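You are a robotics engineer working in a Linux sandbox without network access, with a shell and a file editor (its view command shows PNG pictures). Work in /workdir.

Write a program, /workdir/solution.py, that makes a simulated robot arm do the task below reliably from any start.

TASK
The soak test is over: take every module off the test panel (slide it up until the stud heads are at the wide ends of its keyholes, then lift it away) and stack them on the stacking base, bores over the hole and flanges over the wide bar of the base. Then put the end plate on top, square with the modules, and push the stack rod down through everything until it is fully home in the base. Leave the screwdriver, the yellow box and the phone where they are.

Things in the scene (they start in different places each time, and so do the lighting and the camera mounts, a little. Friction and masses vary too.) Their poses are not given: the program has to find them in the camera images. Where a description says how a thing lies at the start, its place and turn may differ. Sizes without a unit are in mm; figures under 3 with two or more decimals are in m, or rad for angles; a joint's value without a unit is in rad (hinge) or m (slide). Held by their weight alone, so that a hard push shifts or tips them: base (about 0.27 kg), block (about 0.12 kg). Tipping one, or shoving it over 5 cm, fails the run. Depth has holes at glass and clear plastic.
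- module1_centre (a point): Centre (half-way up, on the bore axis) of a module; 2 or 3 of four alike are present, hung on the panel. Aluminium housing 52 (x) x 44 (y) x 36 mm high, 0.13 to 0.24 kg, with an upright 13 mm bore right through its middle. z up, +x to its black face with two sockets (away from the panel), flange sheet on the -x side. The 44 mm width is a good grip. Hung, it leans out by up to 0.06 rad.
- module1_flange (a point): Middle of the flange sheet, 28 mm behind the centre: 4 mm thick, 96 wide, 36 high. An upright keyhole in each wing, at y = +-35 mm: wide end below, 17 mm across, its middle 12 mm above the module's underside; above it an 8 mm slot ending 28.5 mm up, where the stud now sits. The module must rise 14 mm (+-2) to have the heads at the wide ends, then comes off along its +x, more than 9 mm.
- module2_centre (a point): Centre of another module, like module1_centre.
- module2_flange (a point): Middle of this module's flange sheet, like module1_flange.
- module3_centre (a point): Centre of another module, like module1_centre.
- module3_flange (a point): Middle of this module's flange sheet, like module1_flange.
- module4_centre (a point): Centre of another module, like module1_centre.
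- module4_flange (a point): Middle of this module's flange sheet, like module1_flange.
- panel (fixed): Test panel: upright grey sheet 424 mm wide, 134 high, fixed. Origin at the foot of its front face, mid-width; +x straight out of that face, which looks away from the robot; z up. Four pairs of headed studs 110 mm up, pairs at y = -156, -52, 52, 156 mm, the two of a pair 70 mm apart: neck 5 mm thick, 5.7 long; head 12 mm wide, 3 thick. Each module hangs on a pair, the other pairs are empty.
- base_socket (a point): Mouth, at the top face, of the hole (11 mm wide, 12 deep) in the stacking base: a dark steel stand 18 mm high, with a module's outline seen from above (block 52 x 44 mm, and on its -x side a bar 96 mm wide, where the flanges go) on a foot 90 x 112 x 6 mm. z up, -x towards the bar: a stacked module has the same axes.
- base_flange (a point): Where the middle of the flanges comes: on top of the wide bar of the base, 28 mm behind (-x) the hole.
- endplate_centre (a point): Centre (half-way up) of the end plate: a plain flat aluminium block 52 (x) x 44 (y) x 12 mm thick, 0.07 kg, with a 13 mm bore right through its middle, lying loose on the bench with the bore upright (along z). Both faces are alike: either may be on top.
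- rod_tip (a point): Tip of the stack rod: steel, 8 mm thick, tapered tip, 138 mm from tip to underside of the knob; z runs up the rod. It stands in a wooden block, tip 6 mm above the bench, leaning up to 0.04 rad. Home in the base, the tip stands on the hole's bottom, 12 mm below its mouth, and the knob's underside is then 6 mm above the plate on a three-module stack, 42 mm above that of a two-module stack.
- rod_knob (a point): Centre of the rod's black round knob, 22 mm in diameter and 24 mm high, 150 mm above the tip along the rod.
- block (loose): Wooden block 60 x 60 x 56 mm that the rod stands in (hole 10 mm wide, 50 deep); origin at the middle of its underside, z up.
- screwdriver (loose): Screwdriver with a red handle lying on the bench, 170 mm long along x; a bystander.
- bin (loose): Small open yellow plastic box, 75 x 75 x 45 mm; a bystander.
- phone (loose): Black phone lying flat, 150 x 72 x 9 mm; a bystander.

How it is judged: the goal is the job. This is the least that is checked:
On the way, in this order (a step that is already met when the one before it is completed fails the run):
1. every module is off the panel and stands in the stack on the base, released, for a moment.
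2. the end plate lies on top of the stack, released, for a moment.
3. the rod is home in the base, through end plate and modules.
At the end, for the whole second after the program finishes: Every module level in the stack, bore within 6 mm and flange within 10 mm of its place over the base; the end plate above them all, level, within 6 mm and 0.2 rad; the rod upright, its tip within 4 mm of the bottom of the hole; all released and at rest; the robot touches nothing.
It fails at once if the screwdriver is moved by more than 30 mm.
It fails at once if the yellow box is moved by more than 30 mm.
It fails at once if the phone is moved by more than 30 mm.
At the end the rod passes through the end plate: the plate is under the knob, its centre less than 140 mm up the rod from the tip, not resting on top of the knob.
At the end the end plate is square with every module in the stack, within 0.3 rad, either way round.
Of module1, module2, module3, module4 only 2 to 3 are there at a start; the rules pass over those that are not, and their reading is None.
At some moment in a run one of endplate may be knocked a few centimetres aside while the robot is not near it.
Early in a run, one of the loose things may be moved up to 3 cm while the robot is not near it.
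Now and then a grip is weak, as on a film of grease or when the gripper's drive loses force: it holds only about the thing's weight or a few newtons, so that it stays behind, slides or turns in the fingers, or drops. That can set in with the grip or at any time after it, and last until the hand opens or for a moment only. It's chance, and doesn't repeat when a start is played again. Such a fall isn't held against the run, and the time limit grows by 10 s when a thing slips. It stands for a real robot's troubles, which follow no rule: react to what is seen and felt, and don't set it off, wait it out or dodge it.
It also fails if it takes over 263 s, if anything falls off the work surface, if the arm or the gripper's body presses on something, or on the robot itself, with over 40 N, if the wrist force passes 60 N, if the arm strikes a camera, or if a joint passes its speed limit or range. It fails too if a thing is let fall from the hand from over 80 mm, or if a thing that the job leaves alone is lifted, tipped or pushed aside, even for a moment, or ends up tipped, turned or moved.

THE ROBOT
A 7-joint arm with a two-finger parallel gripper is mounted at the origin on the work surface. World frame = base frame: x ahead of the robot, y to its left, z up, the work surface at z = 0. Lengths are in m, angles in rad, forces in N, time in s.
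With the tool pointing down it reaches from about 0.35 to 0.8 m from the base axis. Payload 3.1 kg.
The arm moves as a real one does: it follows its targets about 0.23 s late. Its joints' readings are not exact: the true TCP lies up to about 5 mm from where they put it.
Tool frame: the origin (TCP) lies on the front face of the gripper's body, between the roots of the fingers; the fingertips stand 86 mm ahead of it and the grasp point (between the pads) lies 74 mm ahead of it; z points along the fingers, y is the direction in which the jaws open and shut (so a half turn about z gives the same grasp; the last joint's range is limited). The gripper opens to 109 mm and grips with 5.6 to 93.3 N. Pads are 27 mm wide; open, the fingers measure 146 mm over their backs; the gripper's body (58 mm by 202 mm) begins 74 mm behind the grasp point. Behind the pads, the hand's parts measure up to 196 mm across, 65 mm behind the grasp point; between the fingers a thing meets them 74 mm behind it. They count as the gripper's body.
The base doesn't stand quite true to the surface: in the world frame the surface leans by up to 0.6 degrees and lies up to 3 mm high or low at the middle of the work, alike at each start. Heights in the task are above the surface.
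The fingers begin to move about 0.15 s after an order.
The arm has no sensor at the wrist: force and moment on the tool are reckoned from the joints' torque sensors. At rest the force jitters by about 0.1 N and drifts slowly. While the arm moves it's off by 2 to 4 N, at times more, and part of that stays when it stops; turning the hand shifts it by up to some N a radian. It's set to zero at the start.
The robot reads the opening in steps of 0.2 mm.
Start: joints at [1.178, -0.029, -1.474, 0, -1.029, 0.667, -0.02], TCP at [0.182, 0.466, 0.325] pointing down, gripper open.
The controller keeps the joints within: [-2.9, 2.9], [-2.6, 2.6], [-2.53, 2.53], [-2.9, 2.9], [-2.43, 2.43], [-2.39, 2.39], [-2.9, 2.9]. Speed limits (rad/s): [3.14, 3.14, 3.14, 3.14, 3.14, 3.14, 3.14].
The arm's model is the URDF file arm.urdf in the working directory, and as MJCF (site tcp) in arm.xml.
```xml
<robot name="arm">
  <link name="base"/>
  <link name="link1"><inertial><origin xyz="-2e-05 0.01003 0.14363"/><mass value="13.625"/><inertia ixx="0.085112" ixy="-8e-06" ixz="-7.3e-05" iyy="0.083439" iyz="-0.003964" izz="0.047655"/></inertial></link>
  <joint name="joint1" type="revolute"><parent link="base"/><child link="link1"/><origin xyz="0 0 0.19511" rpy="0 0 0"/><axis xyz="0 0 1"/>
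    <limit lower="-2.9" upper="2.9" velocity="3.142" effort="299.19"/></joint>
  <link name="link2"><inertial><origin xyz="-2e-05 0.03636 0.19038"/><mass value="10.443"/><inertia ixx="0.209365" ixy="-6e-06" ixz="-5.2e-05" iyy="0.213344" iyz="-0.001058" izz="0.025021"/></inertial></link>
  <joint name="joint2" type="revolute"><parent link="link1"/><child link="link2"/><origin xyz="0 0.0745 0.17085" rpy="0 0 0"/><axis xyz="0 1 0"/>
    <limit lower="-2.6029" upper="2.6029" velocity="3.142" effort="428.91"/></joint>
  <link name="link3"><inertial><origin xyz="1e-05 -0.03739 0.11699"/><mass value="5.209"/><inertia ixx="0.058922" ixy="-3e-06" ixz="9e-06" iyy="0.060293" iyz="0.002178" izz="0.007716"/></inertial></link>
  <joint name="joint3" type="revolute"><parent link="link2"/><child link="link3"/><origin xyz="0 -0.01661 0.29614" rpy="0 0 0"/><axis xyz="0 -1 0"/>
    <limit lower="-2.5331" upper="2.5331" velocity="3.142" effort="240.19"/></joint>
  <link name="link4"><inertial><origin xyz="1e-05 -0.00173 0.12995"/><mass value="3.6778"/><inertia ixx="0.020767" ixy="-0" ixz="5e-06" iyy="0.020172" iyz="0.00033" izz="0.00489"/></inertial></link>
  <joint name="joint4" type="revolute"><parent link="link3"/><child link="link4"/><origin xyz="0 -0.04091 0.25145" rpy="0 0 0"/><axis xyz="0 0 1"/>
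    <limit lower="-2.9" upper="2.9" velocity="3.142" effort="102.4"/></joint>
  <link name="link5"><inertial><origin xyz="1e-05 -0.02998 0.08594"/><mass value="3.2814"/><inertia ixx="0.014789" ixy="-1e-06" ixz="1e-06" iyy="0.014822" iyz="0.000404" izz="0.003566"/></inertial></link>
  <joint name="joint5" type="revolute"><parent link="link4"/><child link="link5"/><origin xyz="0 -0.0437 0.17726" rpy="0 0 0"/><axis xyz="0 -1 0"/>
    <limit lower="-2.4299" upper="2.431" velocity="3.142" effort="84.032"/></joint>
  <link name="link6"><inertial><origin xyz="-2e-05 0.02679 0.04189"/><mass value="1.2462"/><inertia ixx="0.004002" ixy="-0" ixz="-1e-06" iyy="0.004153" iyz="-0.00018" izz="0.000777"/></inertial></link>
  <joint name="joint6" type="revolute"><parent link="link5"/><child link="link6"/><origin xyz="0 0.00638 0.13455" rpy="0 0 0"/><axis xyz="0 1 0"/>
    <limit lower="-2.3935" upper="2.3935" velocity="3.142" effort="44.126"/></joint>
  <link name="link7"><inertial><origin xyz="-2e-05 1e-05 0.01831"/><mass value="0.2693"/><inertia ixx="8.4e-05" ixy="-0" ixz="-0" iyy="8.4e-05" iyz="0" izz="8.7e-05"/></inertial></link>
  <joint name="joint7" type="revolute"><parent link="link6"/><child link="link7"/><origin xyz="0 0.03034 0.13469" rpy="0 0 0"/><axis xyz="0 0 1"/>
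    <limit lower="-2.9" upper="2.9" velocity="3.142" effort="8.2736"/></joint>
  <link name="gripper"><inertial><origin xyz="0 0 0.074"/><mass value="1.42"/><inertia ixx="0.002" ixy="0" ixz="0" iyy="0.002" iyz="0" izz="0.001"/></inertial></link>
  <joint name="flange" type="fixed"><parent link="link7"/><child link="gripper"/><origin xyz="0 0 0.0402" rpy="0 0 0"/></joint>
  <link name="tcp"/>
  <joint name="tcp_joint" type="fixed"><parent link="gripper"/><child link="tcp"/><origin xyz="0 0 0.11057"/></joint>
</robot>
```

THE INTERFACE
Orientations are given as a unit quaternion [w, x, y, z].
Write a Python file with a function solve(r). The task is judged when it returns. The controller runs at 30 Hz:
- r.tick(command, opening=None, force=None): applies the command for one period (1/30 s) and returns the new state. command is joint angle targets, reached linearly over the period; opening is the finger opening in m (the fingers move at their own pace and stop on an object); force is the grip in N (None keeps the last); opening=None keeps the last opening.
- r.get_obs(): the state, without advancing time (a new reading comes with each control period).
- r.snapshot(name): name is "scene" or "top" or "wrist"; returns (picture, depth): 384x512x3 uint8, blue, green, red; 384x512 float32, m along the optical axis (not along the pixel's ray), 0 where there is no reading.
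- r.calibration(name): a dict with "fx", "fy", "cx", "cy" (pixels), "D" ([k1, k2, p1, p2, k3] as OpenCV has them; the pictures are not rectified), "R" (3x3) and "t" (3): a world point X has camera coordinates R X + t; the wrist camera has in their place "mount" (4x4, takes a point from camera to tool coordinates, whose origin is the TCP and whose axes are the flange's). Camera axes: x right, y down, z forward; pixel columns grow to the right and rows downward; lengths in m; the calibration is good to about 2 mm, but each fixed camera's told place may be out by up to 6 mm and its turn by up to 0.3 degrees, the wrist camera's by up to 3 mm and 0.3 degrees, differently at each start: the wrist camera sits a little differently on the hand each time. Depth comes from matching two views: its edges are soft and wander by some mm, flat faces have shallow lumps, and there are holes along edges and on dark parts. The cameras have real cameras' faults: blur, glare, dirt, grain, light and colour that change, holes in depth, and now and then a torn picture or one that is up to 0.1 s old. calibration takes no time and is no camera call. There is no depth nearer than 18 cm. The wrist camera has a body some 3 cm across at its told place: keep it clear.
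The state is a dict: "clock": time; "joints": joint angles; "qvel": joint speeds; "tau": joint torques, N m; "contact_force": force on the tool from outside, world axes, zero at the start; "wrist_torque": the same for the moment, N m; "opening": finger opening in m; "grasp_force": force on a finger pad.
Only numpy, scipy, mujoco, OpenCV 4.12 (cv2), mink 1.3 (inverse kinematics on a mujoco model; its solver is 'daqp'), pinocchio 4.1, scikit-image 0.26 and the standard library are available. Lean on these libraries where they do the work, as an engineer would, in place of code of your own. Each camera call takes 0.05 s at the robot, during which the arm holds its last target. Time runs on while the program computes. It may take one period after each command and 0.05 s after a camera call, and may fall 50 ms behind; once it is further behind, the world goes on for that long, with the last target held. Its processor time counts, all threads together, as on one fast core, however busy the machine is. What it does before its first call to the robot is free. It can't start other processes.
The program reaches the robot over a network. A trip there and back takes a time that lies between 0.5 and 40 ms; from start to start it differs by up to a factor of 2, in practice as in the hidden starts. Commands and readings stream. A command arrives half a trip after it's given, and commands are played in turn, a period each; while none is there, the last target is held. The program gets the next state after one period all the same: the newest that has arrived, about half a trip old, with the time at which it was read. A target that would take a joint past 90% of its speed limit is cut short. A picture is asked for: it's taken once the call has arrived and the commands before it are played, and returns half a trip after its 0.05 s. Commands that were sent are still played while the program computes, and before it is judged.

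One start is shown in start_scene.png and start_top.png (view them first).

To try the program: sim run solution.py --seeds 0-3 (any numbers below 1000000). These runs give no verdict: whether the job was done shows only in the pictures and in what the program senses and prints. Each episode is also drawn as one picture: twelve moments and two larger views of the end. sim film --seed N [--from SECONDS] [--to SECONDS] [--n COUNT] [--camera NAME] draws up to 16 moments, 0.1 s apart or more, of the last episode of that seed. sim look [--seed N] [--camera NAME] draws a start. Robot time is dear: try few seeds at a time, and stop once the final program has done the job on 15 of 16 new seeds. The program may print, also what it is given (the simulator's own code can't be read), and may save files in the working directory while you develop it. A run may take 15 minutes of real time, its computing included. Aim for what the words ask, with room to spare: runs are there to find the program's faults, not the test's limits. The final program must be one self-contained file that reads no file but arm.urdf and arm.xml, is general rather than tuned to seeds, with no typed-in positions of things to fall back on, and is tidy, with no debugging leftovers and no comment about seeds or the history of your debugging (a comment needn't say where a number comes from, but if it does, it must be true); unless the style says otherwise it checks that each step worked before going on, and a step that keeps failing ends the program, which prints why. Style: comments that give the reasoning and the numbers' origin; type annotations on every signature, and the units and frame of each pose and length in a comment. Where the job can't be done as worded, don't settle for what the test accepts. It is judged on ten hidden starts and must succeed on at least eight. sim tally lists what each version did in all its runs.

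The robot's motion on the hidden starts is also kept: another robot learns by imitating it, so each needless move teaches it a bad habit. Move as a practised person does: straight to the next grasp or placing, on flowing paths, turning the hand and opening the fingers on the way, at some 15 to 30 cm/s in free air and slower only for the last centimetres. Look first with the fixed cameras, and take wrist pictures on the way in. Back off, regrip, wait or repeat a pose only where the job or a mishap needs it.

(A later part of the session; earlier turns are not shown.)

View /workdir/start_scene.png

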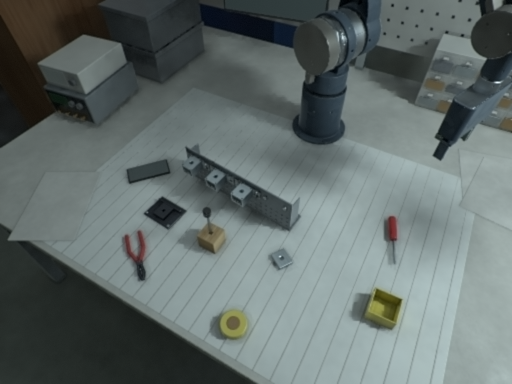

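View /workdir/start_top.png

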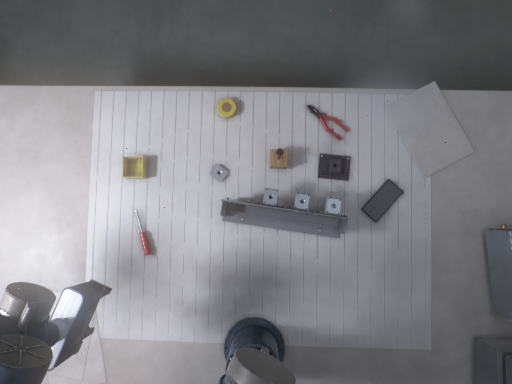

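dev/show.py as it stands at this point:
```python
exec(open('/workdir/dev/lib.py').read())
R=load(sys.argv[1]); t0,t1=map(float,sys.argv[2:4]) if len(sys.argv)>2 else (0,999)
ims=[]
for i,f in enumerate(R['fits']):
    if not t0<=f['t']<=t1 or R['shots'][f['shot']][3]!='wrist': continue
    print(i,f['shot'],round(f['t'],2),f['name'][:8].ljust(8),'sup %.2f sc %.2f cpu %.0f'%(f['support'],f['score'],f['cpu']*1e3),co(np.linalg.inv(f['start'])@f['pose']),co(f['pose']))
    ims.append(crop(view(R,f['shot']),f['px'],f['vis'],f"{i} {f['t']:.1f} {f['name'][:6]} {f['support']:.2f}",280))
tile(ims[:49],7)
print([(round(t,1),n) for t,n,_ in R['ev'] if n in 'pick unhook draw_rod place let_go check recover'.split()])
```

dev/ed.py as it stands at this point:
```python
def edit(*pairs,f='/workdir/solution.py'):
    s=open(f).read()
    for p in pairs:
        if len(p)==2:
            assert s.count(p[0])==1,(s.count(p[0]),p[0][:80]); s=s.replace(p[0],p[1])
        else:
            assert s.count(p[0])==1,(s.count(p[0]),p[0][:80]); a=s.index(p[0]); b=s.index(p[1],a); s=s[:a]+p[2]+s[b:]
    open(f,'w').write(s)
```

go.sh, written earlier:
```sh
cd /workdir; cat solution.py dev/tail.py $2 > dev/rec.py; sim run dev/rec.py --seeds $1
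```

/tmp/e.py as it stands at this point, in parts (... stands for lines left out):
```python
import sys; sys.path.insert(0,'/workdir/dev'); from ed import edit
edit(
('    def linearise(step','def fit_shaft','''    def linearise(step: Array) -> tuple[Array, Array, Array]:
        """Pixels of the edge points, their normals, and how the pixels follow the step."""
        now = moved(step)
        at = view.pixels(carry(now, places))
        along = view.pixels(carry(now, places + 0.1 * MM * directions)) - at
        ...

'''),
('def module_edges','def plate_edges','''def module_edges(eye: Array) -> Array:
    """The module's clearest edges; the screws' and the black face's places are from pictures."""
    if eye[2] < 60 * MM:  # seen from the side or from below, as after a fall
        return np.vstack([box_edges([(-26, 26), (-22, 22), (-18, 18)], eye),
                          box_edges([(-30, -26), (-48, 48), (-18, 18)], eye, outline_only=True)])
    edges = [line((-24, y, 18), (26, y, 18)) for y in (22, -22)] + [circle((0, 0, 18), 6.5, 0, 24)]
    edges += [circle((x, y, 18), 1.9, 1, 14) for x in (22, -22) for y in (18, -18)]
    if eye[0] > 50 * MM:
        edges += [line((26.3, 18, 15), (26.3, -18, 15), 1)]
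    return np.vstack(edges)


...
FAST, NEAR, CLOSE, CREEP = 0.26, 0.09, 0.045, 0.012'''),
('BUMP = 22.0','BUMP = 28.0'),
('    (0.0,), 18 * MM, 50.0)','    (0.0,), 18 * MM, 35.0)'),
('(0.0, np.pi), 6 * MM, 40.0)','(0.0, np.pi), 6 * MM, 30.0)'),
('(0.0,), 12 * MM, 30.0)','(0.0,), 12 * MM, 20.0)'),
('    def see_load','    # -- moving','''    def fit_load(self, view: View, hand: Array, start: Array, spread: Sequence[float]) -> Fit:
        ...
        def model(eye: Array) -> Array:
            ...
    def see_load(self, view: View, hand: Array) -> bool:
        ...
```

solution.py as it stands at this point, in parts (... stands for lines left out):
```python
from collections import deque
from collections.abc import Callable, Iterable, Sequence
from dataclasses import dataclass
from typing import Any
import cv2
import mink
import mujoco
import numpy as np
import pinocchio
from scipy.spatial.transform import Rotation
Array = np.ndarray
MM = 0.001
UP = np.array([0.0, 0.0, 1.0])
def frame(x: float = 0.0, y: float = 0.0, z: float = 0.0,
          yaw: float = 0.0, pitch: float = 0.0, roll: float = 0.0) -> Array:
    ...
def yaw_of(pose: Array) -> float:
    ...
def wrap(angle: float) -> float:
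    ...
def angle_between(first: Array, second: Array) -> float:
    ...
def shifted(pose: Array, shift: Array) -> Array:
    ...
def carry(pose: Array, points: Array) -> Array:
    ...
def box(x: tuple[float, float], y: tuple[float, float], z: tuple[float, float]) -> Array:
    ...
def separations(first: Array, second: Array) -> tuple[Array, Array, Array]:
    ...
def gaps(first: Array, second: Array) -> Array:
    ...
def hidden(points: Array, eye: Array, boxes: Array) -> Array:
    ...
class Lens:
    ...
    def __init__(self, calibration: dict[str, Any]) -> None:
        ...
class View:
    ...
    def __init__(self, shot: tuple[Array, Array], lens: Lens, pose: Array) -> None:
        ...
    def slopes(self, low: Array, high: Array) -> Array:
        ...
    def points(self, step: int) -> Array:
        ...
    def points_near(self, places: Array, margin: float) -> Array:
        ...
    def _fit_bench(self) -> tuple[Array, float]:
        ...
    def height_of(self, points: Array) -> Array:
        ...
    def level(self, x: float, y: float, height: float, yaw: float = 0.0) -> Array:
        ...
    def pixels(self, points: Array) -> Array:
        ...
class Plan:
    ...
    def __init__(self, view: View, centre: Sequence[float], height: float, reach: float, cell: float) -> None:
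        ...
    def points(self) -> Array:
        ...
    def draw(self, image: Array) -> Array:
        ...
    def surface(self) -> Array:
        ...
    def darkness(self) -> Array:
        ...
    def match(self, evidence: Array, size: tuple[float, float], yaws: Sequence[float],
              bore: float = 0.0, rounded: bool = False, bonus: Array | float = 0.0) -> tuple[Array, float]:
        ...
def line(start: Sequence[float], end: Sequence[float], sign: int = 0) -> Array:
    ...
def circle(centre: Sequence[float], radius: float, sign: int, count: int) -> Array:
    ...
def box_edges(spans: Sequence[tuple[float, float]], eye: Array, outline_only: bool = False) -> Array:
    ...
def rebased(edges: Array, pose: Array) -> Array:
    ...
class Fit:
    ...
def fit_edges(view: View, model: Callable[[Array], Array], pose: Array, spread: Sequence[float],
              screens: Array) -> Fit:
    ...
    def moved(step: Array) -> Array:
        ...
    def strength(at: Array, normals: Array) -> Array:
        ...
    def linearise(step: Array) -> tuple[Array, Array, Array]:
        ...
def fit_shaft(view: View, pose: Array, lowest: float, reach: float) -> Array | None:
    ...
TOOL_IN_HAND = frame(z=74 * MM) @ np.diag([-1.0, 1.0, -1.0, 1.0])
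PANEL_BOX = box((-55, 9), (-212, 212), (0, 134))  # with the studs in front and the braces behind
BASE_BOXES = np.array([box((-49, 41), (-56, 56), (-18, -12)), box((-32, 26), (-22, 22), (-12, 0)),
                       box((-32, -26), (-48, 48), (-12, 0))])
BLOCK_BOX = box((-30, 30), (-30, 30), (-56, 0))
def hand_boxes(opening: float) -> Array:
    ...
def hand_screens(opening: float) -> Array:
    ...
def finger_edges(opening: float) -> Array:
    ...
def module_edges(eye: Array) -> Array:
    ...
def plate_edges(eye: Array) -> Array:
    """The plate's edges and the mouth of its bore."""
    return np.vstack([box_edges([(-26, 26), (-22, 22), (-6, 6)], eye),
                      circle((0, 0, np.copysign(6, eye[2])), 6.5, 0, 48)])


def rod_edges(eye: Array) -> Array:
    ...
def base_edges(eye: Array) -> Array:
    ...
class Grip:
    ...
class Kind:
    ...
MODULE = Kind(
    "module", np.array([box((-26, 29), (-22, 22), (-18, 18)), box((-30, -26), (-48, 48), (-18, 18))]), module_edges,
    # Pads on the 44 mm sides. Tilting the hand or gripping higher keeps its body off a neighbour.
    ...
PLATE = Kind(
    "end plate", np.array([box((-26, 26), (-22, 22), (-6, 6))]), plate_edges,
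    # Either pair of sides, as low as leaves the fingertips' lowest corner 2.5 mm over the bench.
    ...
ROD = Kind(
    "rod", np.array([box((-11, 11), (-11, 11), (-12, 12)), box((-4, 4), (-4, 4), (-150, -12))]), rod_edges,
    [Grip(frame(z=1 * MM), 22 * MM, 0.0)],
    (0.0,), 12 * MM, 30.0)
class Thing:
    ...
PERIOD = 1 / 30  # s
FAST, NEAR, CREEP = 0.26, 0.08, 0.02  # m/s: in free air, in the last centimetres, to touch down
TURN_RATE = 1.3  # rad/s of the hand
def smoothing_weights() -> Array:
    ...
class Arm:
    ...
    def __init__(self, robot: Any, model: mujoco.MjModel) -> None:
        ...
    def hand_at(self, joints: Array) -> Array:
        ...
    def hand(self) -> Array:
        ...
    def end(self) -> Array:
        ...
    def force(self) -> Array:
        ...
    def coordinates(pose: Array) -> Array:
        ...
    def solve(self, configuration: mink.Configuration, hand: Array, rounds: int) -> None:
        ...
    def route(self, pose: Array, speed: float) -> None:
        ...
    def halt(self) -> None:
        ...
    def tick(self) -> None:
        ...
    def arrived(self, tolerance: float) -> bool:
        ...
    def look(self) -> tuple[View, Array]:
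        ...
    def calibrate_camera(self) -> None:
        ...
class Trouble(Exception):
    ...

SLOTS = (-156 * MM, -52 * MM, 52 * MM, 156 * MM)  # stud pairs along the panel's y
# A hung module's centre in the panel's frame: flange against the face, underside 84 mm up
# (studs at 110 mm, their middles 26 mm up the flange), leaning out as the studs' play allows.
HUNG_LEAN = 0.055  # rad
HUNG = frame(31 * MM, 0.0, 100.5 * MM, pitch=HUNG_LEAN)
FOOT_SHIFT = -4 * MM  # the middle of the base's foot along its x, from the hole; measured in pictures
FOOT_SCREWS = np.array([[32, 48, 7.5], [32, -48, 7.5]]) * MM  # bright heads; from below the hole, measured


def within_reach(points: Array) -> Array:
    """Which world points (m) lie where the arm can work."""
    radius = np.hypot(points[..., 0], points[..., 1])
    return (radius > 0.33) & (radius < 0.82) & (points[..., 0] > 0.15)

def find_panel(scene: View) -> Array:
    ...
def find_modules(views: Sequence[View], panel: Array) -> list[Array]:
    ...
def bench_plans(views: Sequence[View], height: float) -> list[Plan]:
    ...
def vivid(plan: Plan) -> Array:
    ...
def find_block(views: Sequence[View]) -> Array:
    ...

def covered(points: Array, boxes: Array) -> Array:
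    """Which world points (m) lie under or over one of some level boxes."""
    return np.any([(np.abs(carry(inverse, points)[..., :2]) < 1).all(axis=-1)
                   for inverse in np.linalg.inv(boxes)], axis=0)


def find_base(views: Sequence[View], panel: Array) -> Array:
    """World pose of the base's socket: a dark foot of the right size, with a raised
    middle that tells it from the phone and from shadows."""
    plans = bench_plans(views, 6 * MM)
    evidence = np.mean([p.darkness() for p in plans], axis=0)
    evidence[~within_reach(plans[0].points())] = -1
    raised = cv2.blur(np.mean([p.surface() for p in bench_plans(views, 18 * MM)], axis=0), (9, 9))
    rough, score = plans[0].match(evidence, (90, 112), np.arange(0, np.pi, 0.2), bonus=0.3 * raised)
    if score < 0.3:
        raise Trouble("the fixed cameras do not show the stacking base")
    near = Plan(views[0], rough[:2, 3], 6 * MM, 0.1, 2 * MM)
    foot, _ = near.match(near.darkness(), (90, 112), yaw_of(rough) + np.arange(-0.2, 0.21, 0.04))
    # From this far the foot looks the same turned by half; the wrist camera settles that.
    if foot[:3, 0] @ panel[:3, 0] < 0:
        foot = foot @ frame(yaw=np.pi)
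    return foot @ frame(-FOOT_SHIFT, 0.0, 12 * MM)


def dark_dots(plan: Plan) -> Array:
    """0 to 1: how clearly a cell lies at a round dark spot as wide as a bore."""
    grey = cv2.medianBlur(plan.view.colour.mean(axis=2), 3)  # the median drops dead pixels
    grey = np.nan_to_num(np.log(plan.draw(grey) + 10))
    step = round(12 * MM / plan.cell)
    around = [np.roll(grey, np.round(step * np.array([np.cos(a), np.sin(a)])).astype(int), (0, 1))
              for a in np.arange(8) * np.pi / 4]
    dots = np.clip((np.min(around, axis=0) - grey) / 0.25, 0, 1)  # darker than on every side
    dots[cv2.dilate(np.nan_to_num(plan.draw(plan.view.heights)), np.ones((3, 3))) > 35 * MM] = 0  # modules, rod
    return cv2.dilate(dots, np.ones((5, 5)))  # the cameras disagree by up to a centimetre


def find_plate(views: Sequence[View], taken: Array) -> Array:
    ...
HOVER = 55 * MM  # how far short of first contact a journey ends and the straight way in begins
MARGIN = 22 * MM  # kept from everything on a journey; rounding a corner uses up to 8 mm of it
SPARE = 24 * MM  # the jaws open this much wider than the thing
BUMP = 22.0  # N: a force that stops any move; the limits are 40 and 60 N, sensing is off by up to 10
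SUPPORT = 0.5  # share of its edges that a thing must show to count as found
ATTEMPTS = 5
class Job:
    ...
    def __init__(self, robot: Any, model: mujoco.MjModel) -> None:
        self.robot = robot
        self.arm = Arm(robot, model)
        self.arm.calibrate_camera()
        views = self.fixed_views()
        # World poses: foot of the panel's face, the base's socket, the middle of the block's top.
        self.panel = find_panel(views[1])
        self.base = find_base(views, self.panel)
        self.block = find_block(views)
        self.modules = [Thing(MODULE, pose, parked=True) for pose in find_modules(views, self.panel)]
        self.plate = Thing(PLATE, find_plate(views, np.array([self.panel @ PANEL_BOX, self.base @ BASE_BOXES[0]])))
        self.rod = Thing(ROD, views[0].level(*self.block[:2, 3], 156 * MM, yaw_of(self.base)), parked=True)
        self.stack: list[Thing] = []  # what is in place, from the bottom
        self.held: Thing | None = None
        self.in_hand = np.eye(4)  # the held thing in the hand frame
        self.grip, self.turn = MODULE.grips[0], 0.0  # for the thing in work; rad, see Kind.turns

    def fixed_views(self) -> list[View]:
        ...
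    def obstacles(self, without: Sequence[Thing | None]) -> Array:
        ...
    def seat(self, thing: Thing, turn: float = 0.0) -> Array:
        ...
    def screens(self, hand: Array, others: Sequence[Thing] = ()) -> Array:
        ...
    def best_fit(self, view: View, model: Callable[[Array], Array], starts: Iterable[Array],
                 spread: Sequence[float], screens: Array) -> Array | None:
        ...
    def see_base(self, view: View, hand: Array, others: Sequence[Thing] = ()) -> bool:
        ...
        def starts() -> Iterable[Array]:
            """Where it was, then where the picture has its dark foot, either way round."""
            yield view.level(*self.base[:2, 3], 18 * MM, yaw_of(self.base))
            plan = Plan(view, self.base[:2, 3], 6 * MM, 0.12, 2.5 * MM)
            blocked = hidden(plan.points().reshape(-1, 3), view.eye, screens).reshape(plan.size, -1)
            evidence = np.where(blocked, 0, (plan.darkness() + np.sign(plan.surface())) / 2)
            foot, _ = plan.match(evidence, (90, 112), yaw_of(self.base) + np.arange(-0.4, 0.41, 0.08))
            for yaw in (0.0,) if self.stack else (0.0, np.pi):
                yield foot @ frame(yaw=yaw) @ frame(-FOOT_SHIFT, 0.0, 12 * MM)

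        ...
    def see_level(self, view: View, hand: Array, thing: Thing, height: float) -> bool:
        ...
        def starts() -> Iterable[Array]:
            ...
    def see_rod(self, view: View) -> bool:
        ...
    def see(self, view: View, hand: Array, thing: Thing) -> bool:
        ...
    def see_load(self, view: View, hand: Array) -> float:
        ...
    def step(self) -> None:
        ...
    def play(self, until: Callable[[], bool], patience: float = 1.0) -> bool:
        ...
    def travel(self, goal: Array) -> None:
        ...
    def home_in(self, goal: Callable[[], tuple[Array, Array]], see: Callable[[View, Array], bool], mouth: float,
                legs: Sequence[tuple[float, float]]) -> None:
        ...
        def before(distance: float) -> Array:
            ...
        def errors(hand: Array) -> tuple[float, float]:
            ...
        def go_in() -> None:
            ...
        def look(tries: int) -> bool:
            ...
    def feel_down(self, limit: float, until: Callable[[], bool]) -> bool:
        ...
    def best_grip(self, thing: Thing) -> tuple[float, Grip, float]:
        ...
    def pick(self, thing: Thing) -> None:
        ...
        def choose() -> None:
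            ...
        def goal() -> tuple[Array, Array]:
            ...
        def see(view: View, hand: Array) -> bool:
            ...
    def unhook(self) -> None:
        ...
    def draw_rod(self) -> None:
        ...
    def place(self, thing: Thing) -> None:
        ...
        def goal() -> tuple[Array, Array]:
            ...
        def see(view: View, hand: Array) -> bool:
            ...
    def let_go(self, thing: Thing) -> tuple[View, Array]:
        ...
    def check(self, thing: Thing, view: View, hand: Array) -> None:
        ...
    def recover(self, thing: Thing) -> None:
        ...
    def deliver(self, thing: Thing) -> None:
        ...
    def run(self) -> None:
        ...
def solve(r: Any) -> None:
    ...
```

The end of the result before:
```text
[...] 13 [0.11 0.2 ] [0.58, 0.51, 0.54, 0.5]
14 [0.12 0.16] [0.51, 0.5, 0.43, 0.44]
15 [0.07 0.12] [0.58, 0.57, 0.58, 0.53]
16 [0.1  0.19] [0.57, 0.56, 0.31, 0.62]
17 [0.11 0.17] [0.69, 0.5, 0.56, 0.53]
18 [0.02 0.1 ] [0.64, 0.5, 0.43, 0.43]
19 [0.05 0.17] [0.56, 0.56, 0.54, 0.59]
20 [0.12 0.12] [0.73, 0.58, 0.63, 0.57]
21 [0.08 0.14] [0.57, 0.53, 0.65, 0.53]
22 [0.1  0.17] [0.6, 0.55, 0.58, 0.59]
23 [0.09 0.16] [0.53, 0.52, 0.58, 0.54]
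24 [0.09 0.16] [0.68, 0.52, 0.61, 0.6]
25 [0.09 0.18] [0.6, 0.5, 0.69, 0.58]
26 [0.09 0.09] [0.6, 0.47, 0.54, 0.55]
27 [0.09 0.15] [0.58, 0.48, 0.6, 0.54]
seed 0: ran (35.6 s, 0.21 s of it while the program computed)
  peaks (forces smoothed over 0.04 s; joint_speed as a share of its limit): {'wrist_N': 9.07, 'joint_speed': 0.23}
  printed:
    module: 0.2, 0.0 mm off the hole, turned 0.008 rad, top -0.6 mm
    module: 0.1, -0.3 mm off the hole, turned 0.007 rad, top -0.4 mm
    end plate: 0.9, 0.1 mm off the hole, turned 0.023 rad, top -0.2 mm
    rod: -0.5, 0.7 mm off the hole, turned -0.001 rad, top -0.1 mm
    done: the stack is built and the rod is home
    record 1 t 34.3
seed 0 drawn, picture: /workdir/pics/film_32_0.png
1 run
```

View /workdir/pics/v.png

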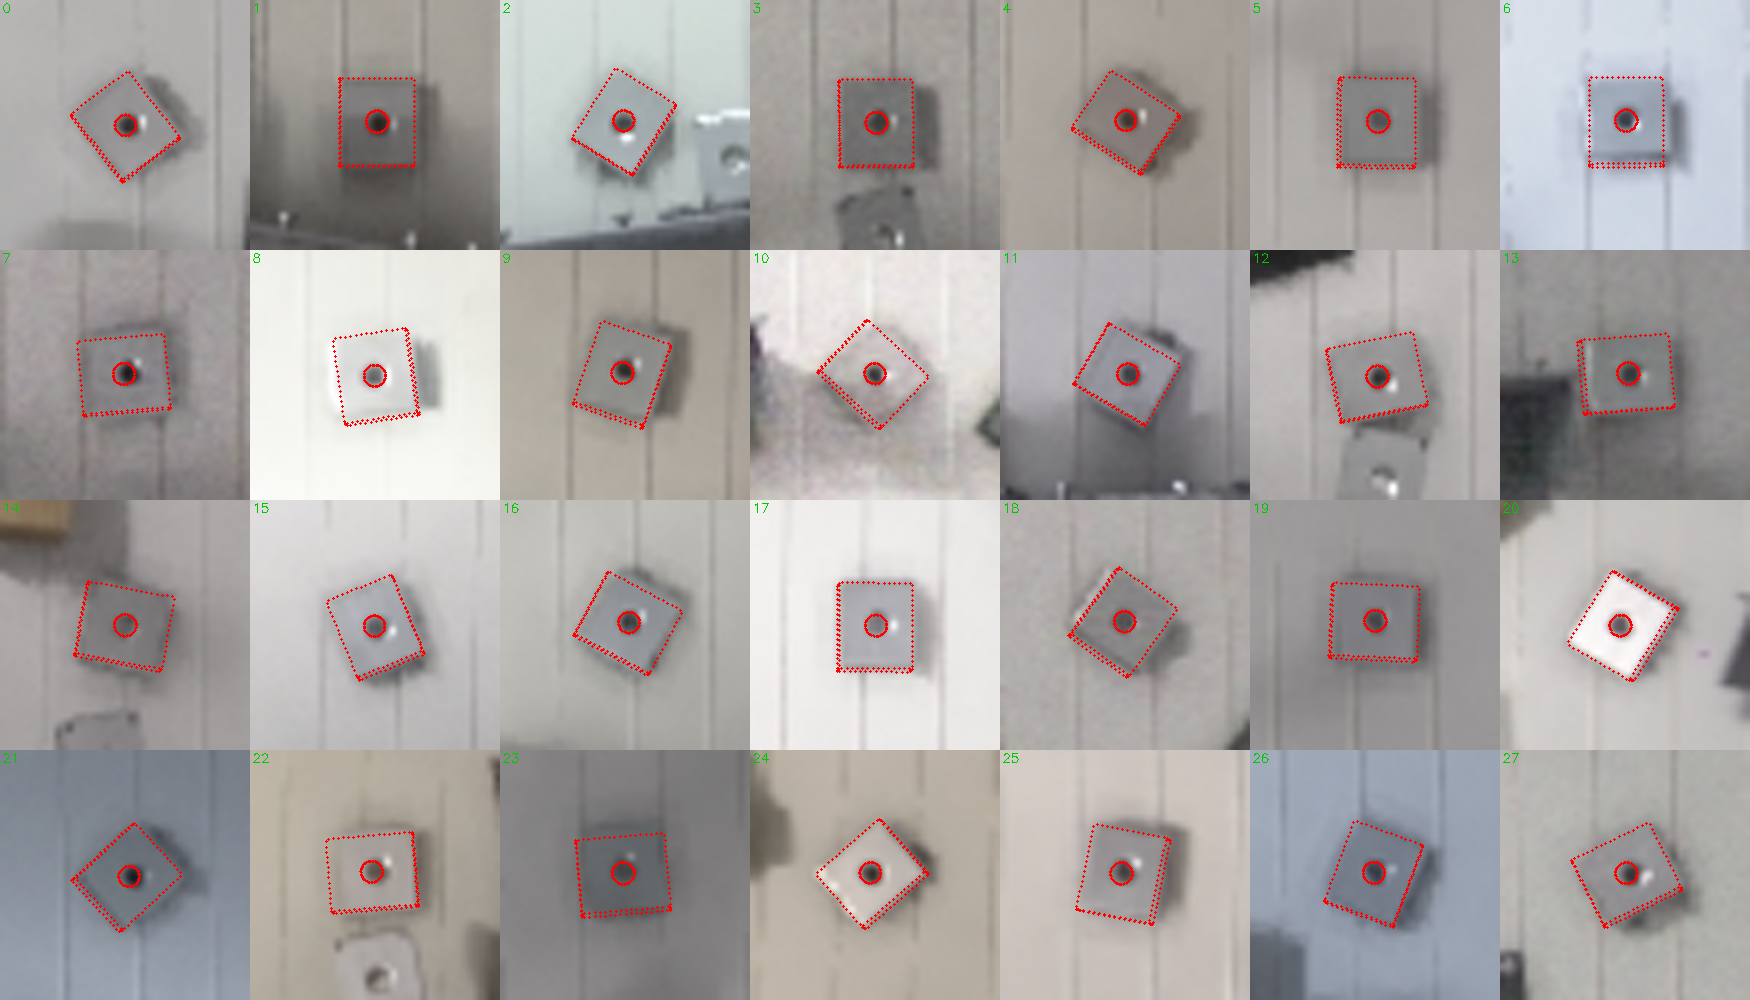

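```bash
cd /workdir; python3 dev/show.py 1
```

View /workdir/pics/v.png

View /workdir/pics/film_32_0.png

```text
0 0 0.0 <lambda> sup 0.88 sc 0.86 cpu 19 [-1.13 -0.82  0.78  0.    0.    0.  ] [ 181.    462.59  247.3  1198.19   10.28    1.66]
7 3 2.89 module_e sup 0.77 sc 0.67 cpu 19 [ 0.33 -0.34  0.34 18.47  2.91  0.03] [ 513.31   77.71  100.39 -110.3    63.21   15.64]
8 4 3.38 module_e sup 0.85 sc 0.68 cpu 20 [ 0.05 -0.44  0.24 -0.42  4.52 -0.  ] [ 513.32   77.26  100.4  -109.76   65.18   14.6 ]
9 5 4.3 model    sup 0.79 sc 0.66 cpu 23 [-0.29 -0.25  0.   -1.14  0.    0.  ] [ 513.73   77.01  102.87 -111.47   63.88   15.09]
10 6 5.08 model    sup 0.85 sc 0.66 cpu 17 [  0.22   0.28  -0.61  -0.07 -19.42   0.  ] [ 514.35   77.67  115.25 -109.82   44.97   15.06]
11 7 7.11 model    sup 0.86 sc 0.70 cpu 19 [  0.39   0.3   -0.44   0.18 -22.78  -0.  ] [ 556.43 -189.83   96.71  -65.51  -19.9     7.79]
12 7 7.14 base_edg sup 0.91 sc 0.81 cpu 31 [ -2.75   0.98   0.   -10.81   0.     0.  ] [ 553.32 -191.2    14.37  -72.32    3.54   15.61]
13 8 7.72 model    sup 0.88 sc 0.72 cpu 16 [  0.42   0.34  -0.42   0.46 -22.82  -0.01] [ 555.26 -191.49   57.07  -69.85  -21.48   14.84]
14 8 7.76 base_edg sup 0.85 sc 0.78 cpu 26 [-0.15 -0.03  0.   -0.6   0.    0.  ] [ 553.17 -191.22   15.43  -72.86    3.6    15.59]
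15 9 9.24 base_edg sup 0.76 sc 0.79 cpu 19 [ 0.33  0.24  0.   -4.87  0.    0.  ] [ 553.52 -191.01   15.47  -77.67    3.93   15.38]
16 9 9.28 module_e sup 0.84 sc 0.73 cpu 24 [ 0.49  0.33  0.    3.51 -0.   -0.  ] [ 553.8  -191.29   33.47  -69.41    3.8    15.41]
17 10 10.53 module_e sup 0.76 sc 0.66 cpu 19 [-1.22  1.77  0.31  1.04 -0.38 -0.  ] [ 501.24  -25.73   99.85 -107.72   59.7    15.38]
18 11 10.92 module_e sup 0.77 sc 0.62 cpu 19 [-0.06 -0.38  0.27 -0.92  2.89 -0.  ] [ 501.15  -26.1    99.72 -107.69   62.89   15.06]
19 12 11.84 model    sup 0.85 sc 0.65 cpu 17 [-0.02  0.09  0.   -0.81  0.    0.  ] [ 501.92  -26.12  102.19 -109.11   61.33   15.02]
20 13 12.59 model    sup 0.88 sc 0.67 cpu 17 [  0.33   0.    -0.39  -0.83 -22.25   0.01] [ 502.35  -26.2   114.66 -108.42   39.73   15.13]
21 14 14.05 model    sup 0.88 sc 0.67 cpu 15 [  0.15  -0.07  -0.6    0.17 -18.74  -0.  ] [ 553.03 -189.41  119.31  -83.52  -12.87   13.51]
22 14 14.08 base_edg sup 0.87 sc 0.84 cpu 24 [-0.22  0.06  0.    9.39  0.    0.  ] [ 553.3  -190.93   14.68  -68.22    3.8    15.78]
23 15 14.53 model    sup 0.89 sc 0.69 cpu 16 [  0.29   0.02  -0.38   0.5  -22.24  -0.01] [ 554.57 -191.68   92.9   -68.56  -19.56   15.6 ]
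24 15 14.57 base_edg sup 0.90 sc 0.82 cpu 23 [ 0.09 -0.07  0.   -1.94  0.    0.  ] [ 553.39 -191.01   15.36  -70.11    3.34   15.39]
25 16 16.02 base_edg sup 0.70 sc 0.79 cpu 22 [ 0.77  0.08  0.   -7.38  0.    0.  ] [ 554.16 -190.98   16.98  -77.45    2.96   15.13]
26 16 16.06 base_edg sup 0.64 sc 0.75 cpu 26 [-3.05  0.27  0.   -8.25  0.    0.  ] [ 554.37 -191.     16.98  -78.33    2.97   15.13]
27 16 16.09 module_e sup 0.81 sc 0.67 cpu 19 [ 0.72 -0.16  0.   -0.59  0.    0.  ] [ 554.3  -192.11   70.97  -70.77    2.86   15.15]
28 17 17.24 plate_ed sup 0.73 sc 0.74 cpu 27 [-3.52  1.1   0.   -0.2   0.    0.  ] [628.99 -63.66   4.19 639.75  -3.49  14.86]
29 18 17.73 plate_ed sup 0.54 sc 0.68 cpu 26 [-0.58 -0.37 -0.    2.89 -0.    0.  ] [628.75 -64.3    4.18 642.59  -3.46  14.96]
30 18 17.76 plate_ed sup 0.54 sc 0.68 cpu 21 [-0.59 -0.45 -0.    2.95  0.    0.  ] [628.75 -64.28   4.18 642.71  -3.46  14.96]
31 18 17.79 plate_ed sup 0.41 sc 0.48 cpu 24 [ 0.28  0.31  0.    1.79 -0.   -0.  ] [ 628.54  -63.54    4.19 2212.4   -14.97   -3.44]
32 19 18.85 model    sup 0.52 sc 0.61 cpu 22 [-0.09  0.13  0.    0.55  0.   -0.  ] [628.87 -64.48  13.06 643.03  -3.83  14.59]
33 20 20.23 model    sup 0.71 sc 0.59 cpu 25 [  1.51   0.58   2.34   1.89 -10.87  -0.01] [ 558.44 -191.97  150.26  -63.67  -13.51   13.79]
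34 20 20.27 base_edg sup 0.86 sc 0.83 cpu 29 [-0.47  0.17  0.    9.56 -0.   -0.  ] [ 553.71 -190.78   15.26  -67.84    2.92   15.33]
35 21 20.73 model    sup 0.72 sc 0.59 cpu 18 [ 1.63  0.47  2.75  1.58 -1.87 -0.  ] [ 556.25 -191.93  123.    -68.7     0.13   15.25]
36 21 20.76 base_edg sup 0.92 sc 0.85 cpu 21 [-0.3  -0.14  0.   -1.16  0.    0.  ] [ 553.4  -190.89   15.36  -68.94    3.75   15.23]
37 22 22.11 base_edg sup 0.87 sc 0.82 cpu 26 [ 0.01  0.3   0.   -4.31  0.    0.  ] [ 553.43 -190.59   15.33  -73.21    3.39   15.44]
38 22 22.14 plate_ed sup 0.57 sc 0.59 cpu 23 [ 0.87  0.19 -0.   18.52  0.   -0.  ] [ 554.53 -191.83   93.32  -50.33    3.04   15.51]
39 22 22.18 plate_ed sup 0.57 sc 0.59 cpu 25 [-1.08 -0.04  0.   16.75  0.   -0.  ] [ 554.55 -191.82   93.32  -52.1     3.07   15.51]
40 22 22.21 plate_ed sup 0.32 sc 0.39 cpu 23 [-3.81  1.24  0.   16.6  -0.    0.  ] [ 554.13 -195.58   93.26 1518.49  -15.51    3.07]
41 26 29.46 model    sup 0.57 sc 0.58 cpu 17 [-0.01  0.05 -1.11  0.    0.    0.  ] [ 554.39 -191.04  299.96  -79.57   -1.24   11.99]
42 26 29.49 base_edg sup 0.90 sc 0.85 cpu 24 [0.24 1.01 0.   8.38 0.   0.  ] [ 553.75 -189.6    15.03  -64.77    3.37   15.43]
43 27 30.02 model    sup 0.61 sc 0.53 cpu 15 [ 0.07  0.03 -3.35  0.   -0.    0.  ] [ 556.65 -193.25  260.9   -64.26   34.42   12.43]
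44 27 30.05 base_edg sup 0.92 sc 0.88 cpu 25 [-0.05 -0.2  -0.   -6.47  0.    0.  ] [ 553.68 -189.8    14.82  -71.18    4.04   15.76]
45 28 33.8 base_edg sup 0.90 sc 0.87 cpu 23 [ 1.64 -1.08  0.    0.98  0.    0.  ] [ 555.24 -190.99   20.92  -70.19    1.2    14.94]
[(0.0, 'pick'), (4.3, 'unhook'), (5.5, 'place'), (8.6, 'let_go'), (9.2, 'check'), (9.3, 'pick'), (11.8, 'unhook'), (13.0, 'place'), (15.3, 'let_go'), (15.9, 'check'), (16.1, 'pick'), (18.9, 'place'), (21.4, 'let_go'), (22.0, 'check'), (22.2, 'pick'), (26.6, 'draw_rod'), (27.2, 'place'), (33.1, 'let_go'), (33.7, 'check')]
```

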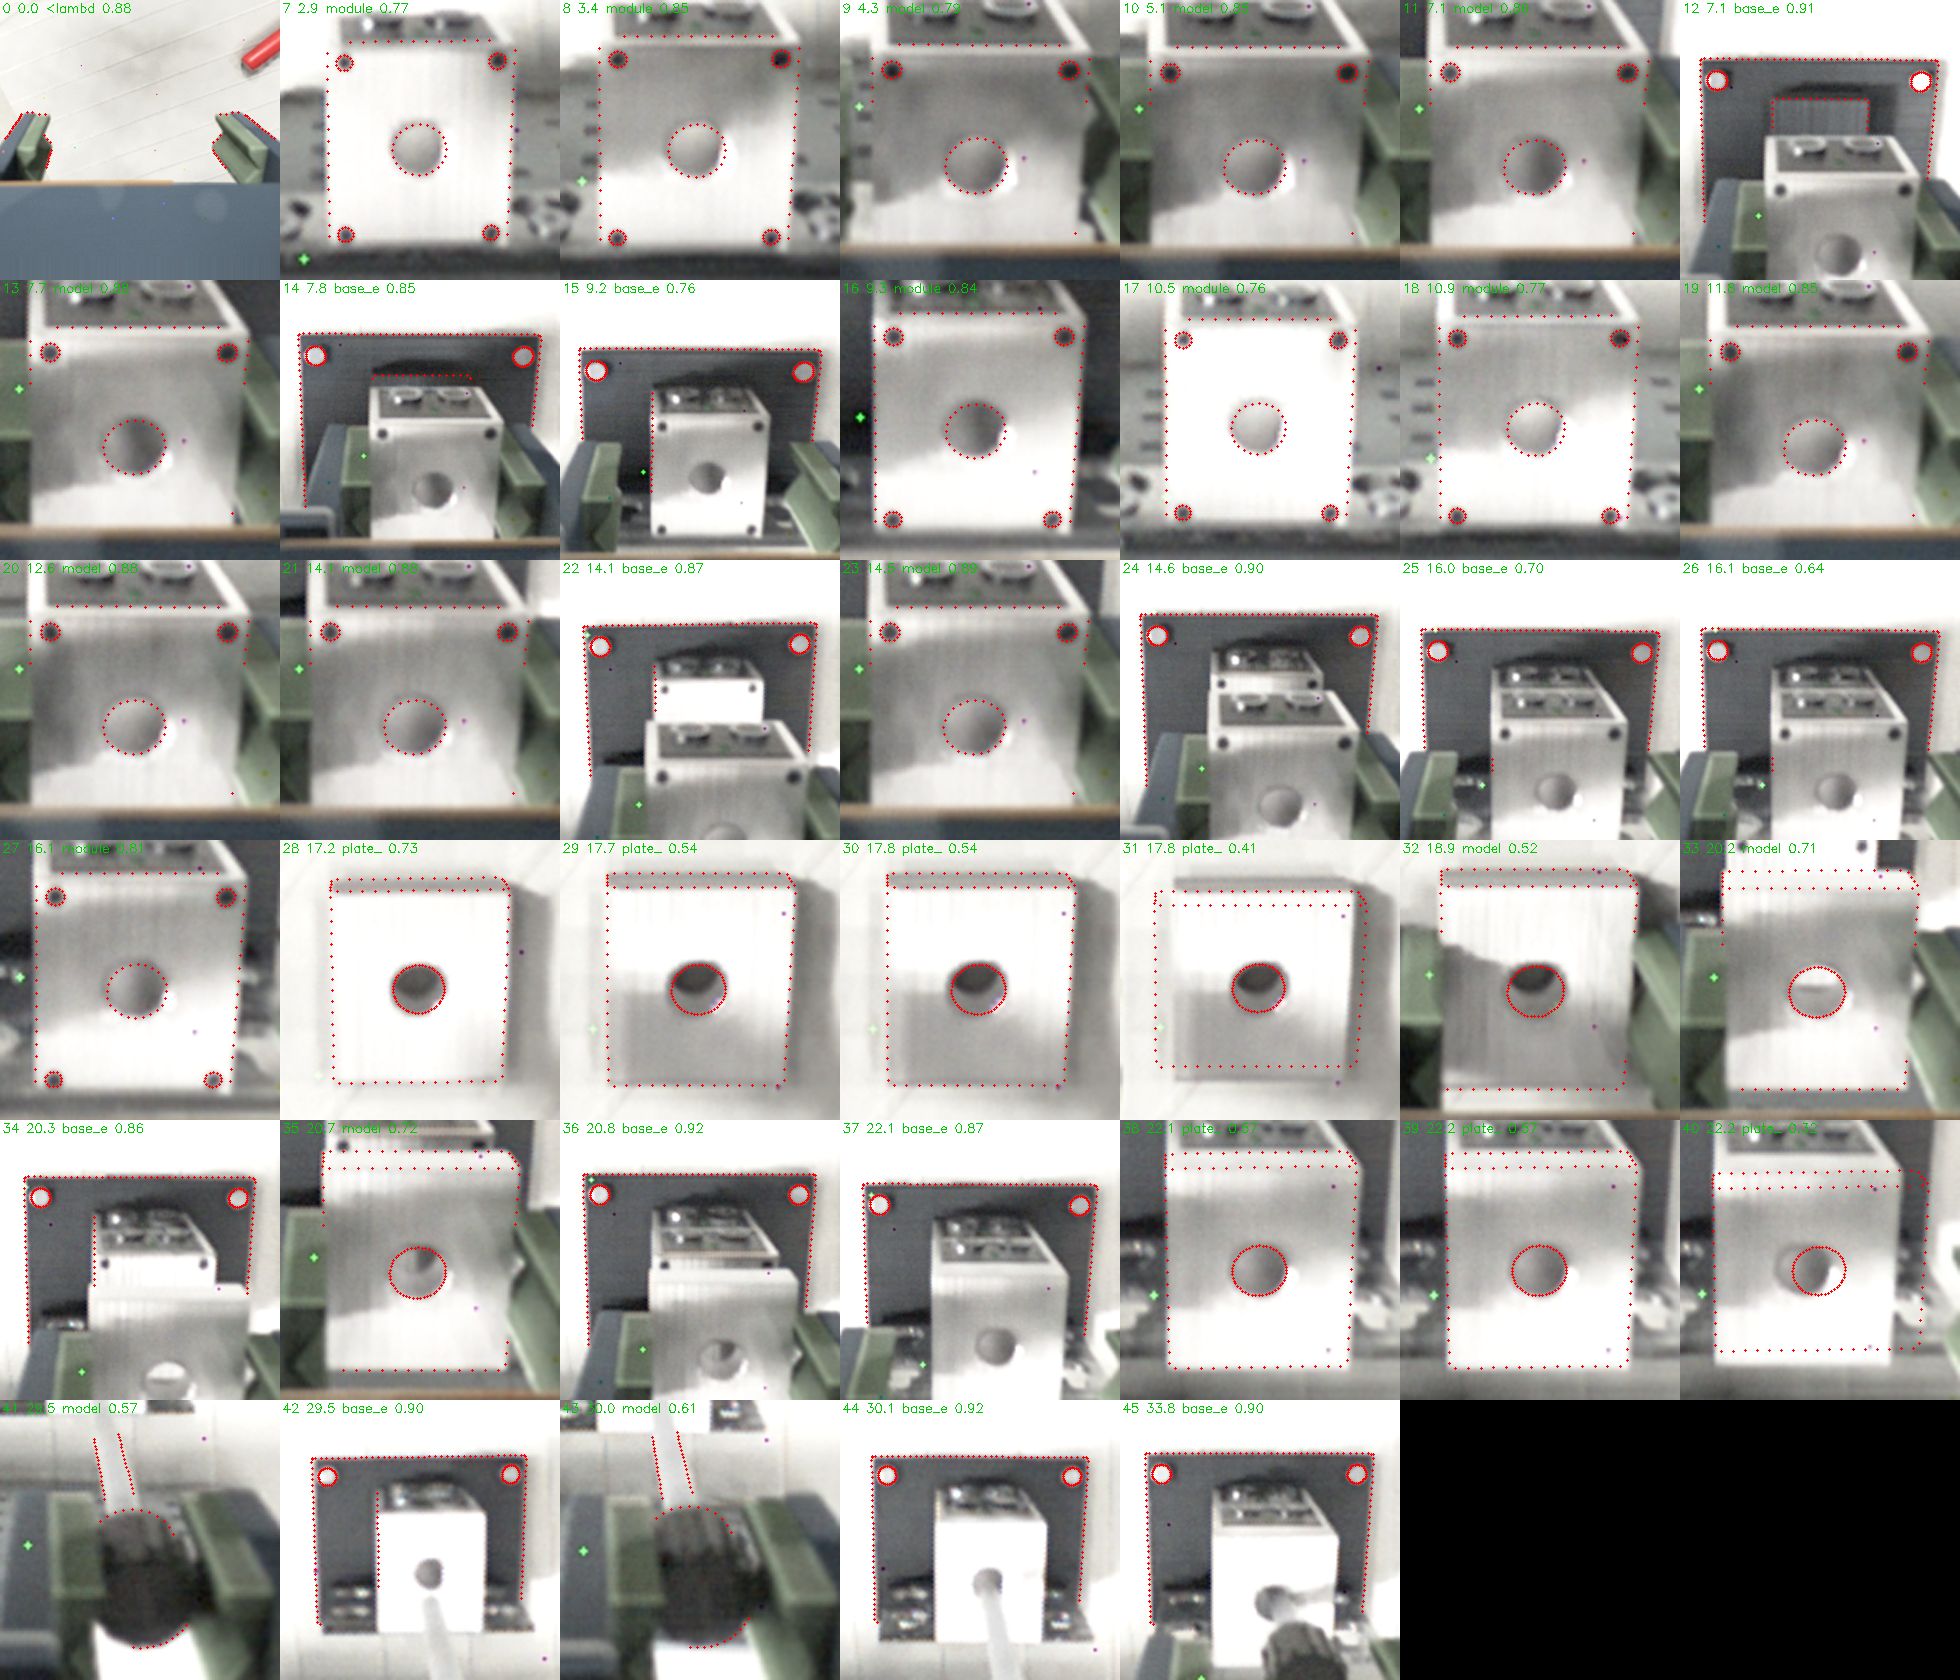

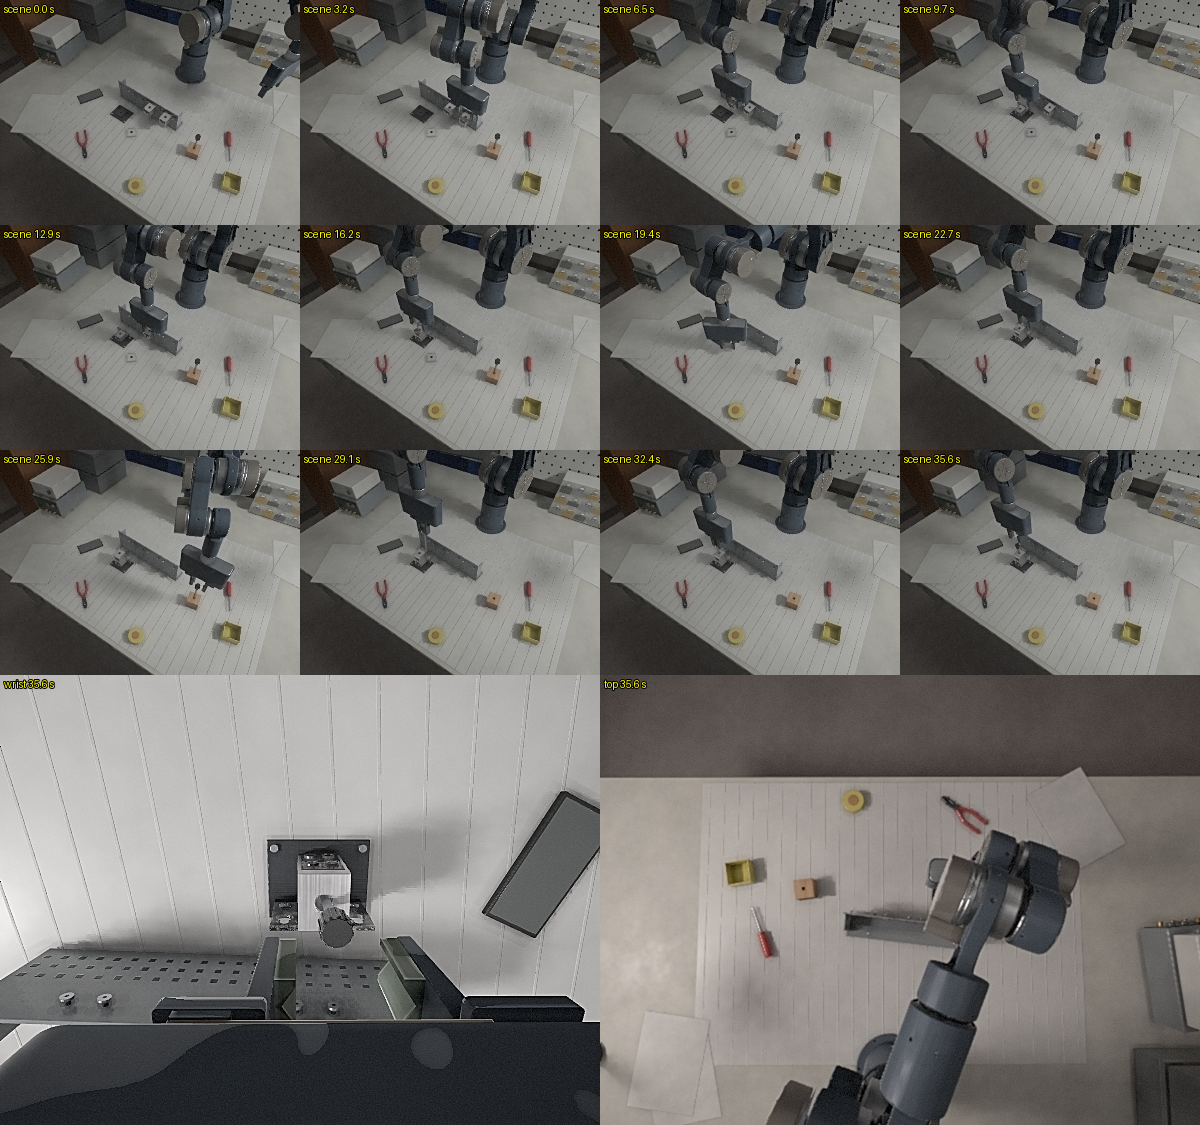

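```bash
cd /workdir; cat > /tmp/e.py <<'E'
import sys; sys.path.insert(0,'/workdir/dev'); from ed import edit
edit(
('    # From this far the foot looks','def dark_dots','''    # The foot's outline is the same turned by half; its screws and the hole's place are not.
    ways = [[fit_edges(view, base_edges, foot @ frame(yaw=yaw) @ frame(-FOOT_SHIFT, 0.0, 12 * MM),
                       (4, 4, 0, 0, 0, 30), taken) for view in views] for yaw in (0.0, np.pi)]
    return max(ways, key=lambda fits: sum(fit.score for fit in fits))[0].pose


'''),
('def find_base(views: Sequence[View], panel: Array)','def find_base(views: Sequence[View], taken: Array)'),
('''        self.base = find_base(views, self.panel)
''',''),
('''        self.plate = Thing(PLATE''','''        self.base = find_base(views, np.array([self.panel @ PANEL_BOX, *(m.pose @ MODULE.boxes[0] for m in self.modules)]))
        self.plate = Thing(PLATE'''),
('''            for yaw in (0.0,) if self.stack else (0.0, np.pi):
                yield foot @ frame(yaw=yaw) @ frame(-FOOT_SHIFT, 0.0, 12 * MM)''','''            yield foot @ frame(-FOOT_SHIFT, 0.0, 12 * MM)'''),
(', either way round."""','."""'),
('circle((0, 0, 18), 6.5, 0, 24)','circle((0, 0, 18), 7, 0, 24)'),
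('eye[2])), 6.5, 0, 48)','eye[2])), 7, 0, 32)'),
('''FOOT_SCREWS = np.array([[32, 48, 7.5], [32, -48, 7.5]]) * MM  # bright heads; from below the hole, measured
''',''),
)
E
python3 /tmp/e.py; time bash dev/go.sh 1-8
```

```text
seed 1: ran (5.87 s, 0.2 s of it while the program computed)
  peaks (forces smoothed over 0.04 s; joint_speed as a share of its limit): {'wrist_N': 4.65, 'joint_speed': 0.17}
  printed:
    module, try 1: it did not rise with the fingers
    giving up: no recovery
    record 2 t 4.6
seed 2: ran (9.59 s, 0.18 s of it while the program computed)
  peaks (forces smoothed over 0.04 s; joint_speed as a share of its limit): {'wrist_N': 24.39, 'joint_speed': 0.19}
  printed:
    module, try 1: it stopped 18 mm above its seat
    giving up: no recovery
    record 3 t 8.3
seed 3: ran (41.13 s, 0.21 s of it while the program computed)
  peaks (forces smoothed over 0.04 s; joint_speed as a share of its limit): {'wrist_N': 9.28, 'joint_speed': 0.18}
  printed:
    module: 0.4, 0.1 mm off the hole, turned 0.002 rad, top -0.5 mm
    module: 0.9, -0.0 mm off the hole, turned 0.001 rad, top -0.7 mm
    module: 0.6, 0.0 mm off the hole, turned -0.003 rad, top -0.7 mm
    end plate: -1.5, -0.4 mm off the hole, turned 0.003 rad, top -0.5 mm
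    rod: 1.5, 0.5 mm off the hole, turned 0.001 rad, top -0.6 mm
    done: the stack is built and the rod is home
    record 5 t 39.8
seed 4: ran (47.03 s, 0.2 s of it while the program computed)
  peaks (forces smoothed over 0.04 s; joint_speed as a share of its limit): {'wrist_N': 10.22, 'joint_speed': 0.42}
  printed:
    module: 0.4, 0.3 mm off the hole, turned 0.006 rad, top -0.4 mm
    module: 0.5, 0.2 mm off the hole, turned 0.000 rad, top -0.5 mm
    module: 0.5, 1.3 mm off the hole, turned 0.003 rad, top -0.4 mm
    end plate: 0.7, 1.4 mm off the hole, turned 0.008 rad, top -0.3 mm
    rod: 0.7, 0.9 mm off the hole, turned 0.001 rad, top -0.5 mm
    done: the stack is built and the rod is home
    record 7 t 45.7
seed 5: ran (37.68 s, 0.23 s of it while the program computed)
  peaks (forces smoothed over 0.04 s; joint_speed as a share of its limit): {'wrist_N': 10.1, 'joint_speed': 0.51}
  printed:
    module: 0.7, -0.4 mm off the hole, turned 0.001 rad, top -0.5 mm
    module: 1.1, -0.3 mm off the hole, turned -0.003 rad, top -0.4 mm
    end plate: -0.8, 0.2 mm off the hole, turned -0.001 rad, top -0.3 mm
    rod: 0.9, 0.2 mm off the hole, turned 0.000 rad, top +0.2 mm
    done: the stack is built and the rod is home
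    record 4 t 36.3
seed 6: ran (36.22 s, 0.23 s of it while the program computed)
  peaks (forces smoothed over 0.04 s; joint_speed as a share of its limit): {'wrist_N': 9.66, 'joint_speed': 0.43}
  printed:
    module: 1.2, -0.2 mm off the hole, turned 0.004 rad, top -0.7 mm
    module: 0.3, -0.2 mm off the hole, turned 0.004 rad, top -0.7 mm
    end plate: 1.1, 0.3 mm off the hole, turned 0.012 rad, top -0.5 mm
    rod: 1.0, 0.5 mm off the hole, turned 0.003 rad, top -0.5 mm
    done: the stack is built and the rod is home
    record 6 t 34.9
seed 7: ran (38.52 s, 0.14 s of it while the program computed)
  peaks (forces smoothed over 0.04 s; joint_speed as a share of its limit): {'wrist_N': 9.25, 'joint_speed': 0.19}
  printed:
    module: 1.3, 0.2 mm off the hole, turned -0.000 rad, top -1.1 mm
    module: 1.0, 0.1 mm off the hole, turned 0.002 rad, top -1.0 mm
    end plate: 0.9, 0.1 mm off the hole, turned 0.006 rad, top -0.8 mm
    rod: 1.2, 0.6 mm off the hole, turned -0.000 rad, top -0.9 mm
    done: the stack is built and the rod is home
    record 9 t 37.2
seed 8: ran (36.11 s, 0.12 s of it while the program computed)
  peaks (forces smoothed over 0.04 s; joint_speed as a share of its limit): {'wrist_N': 8.7, 'joint_speed': 0.37}
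  printed:
    module: 0.1, 0.1 mm off the hole, turned 0.003 rad, top -0.8 mm
    module: 0.4, -0.2 mm off the hole, turned 0.004 rad, top -0.7 mm
    end plate: -0.7, -0.1 mm off the hole, turned 0.011 rad, top -0.5 mm
    rod: 0.5, 0.5 mm off the hole, turned -0.002 rad, top -0.4 mm
    done: the stack is built and the rod is home
    record 8 t 34.8
seed 1 drawn, picture: /workdir/pics/film_40_1.png
seed 2 drawn, picture: /workdir/pics/film_40_2.png
seed 3 drawn, picture: /workdir/pics/film_40_3.png
seed 4 drawn, picture: /workdir/pics/film_40_4.png
seed 5 drawn, picture: /workdir/pics/film_40_5.png
seed 6 drawn, picture: /workdir/pics/film_40_6.png
seed 7 drawn, picture: /workdir/pics/film_40_7.png
seed 8 drawn, picture: /workdir/pics/film_40_8.png
8 run

real	6m24.249s
user	0m0.095s
sys	0m0.047s
```

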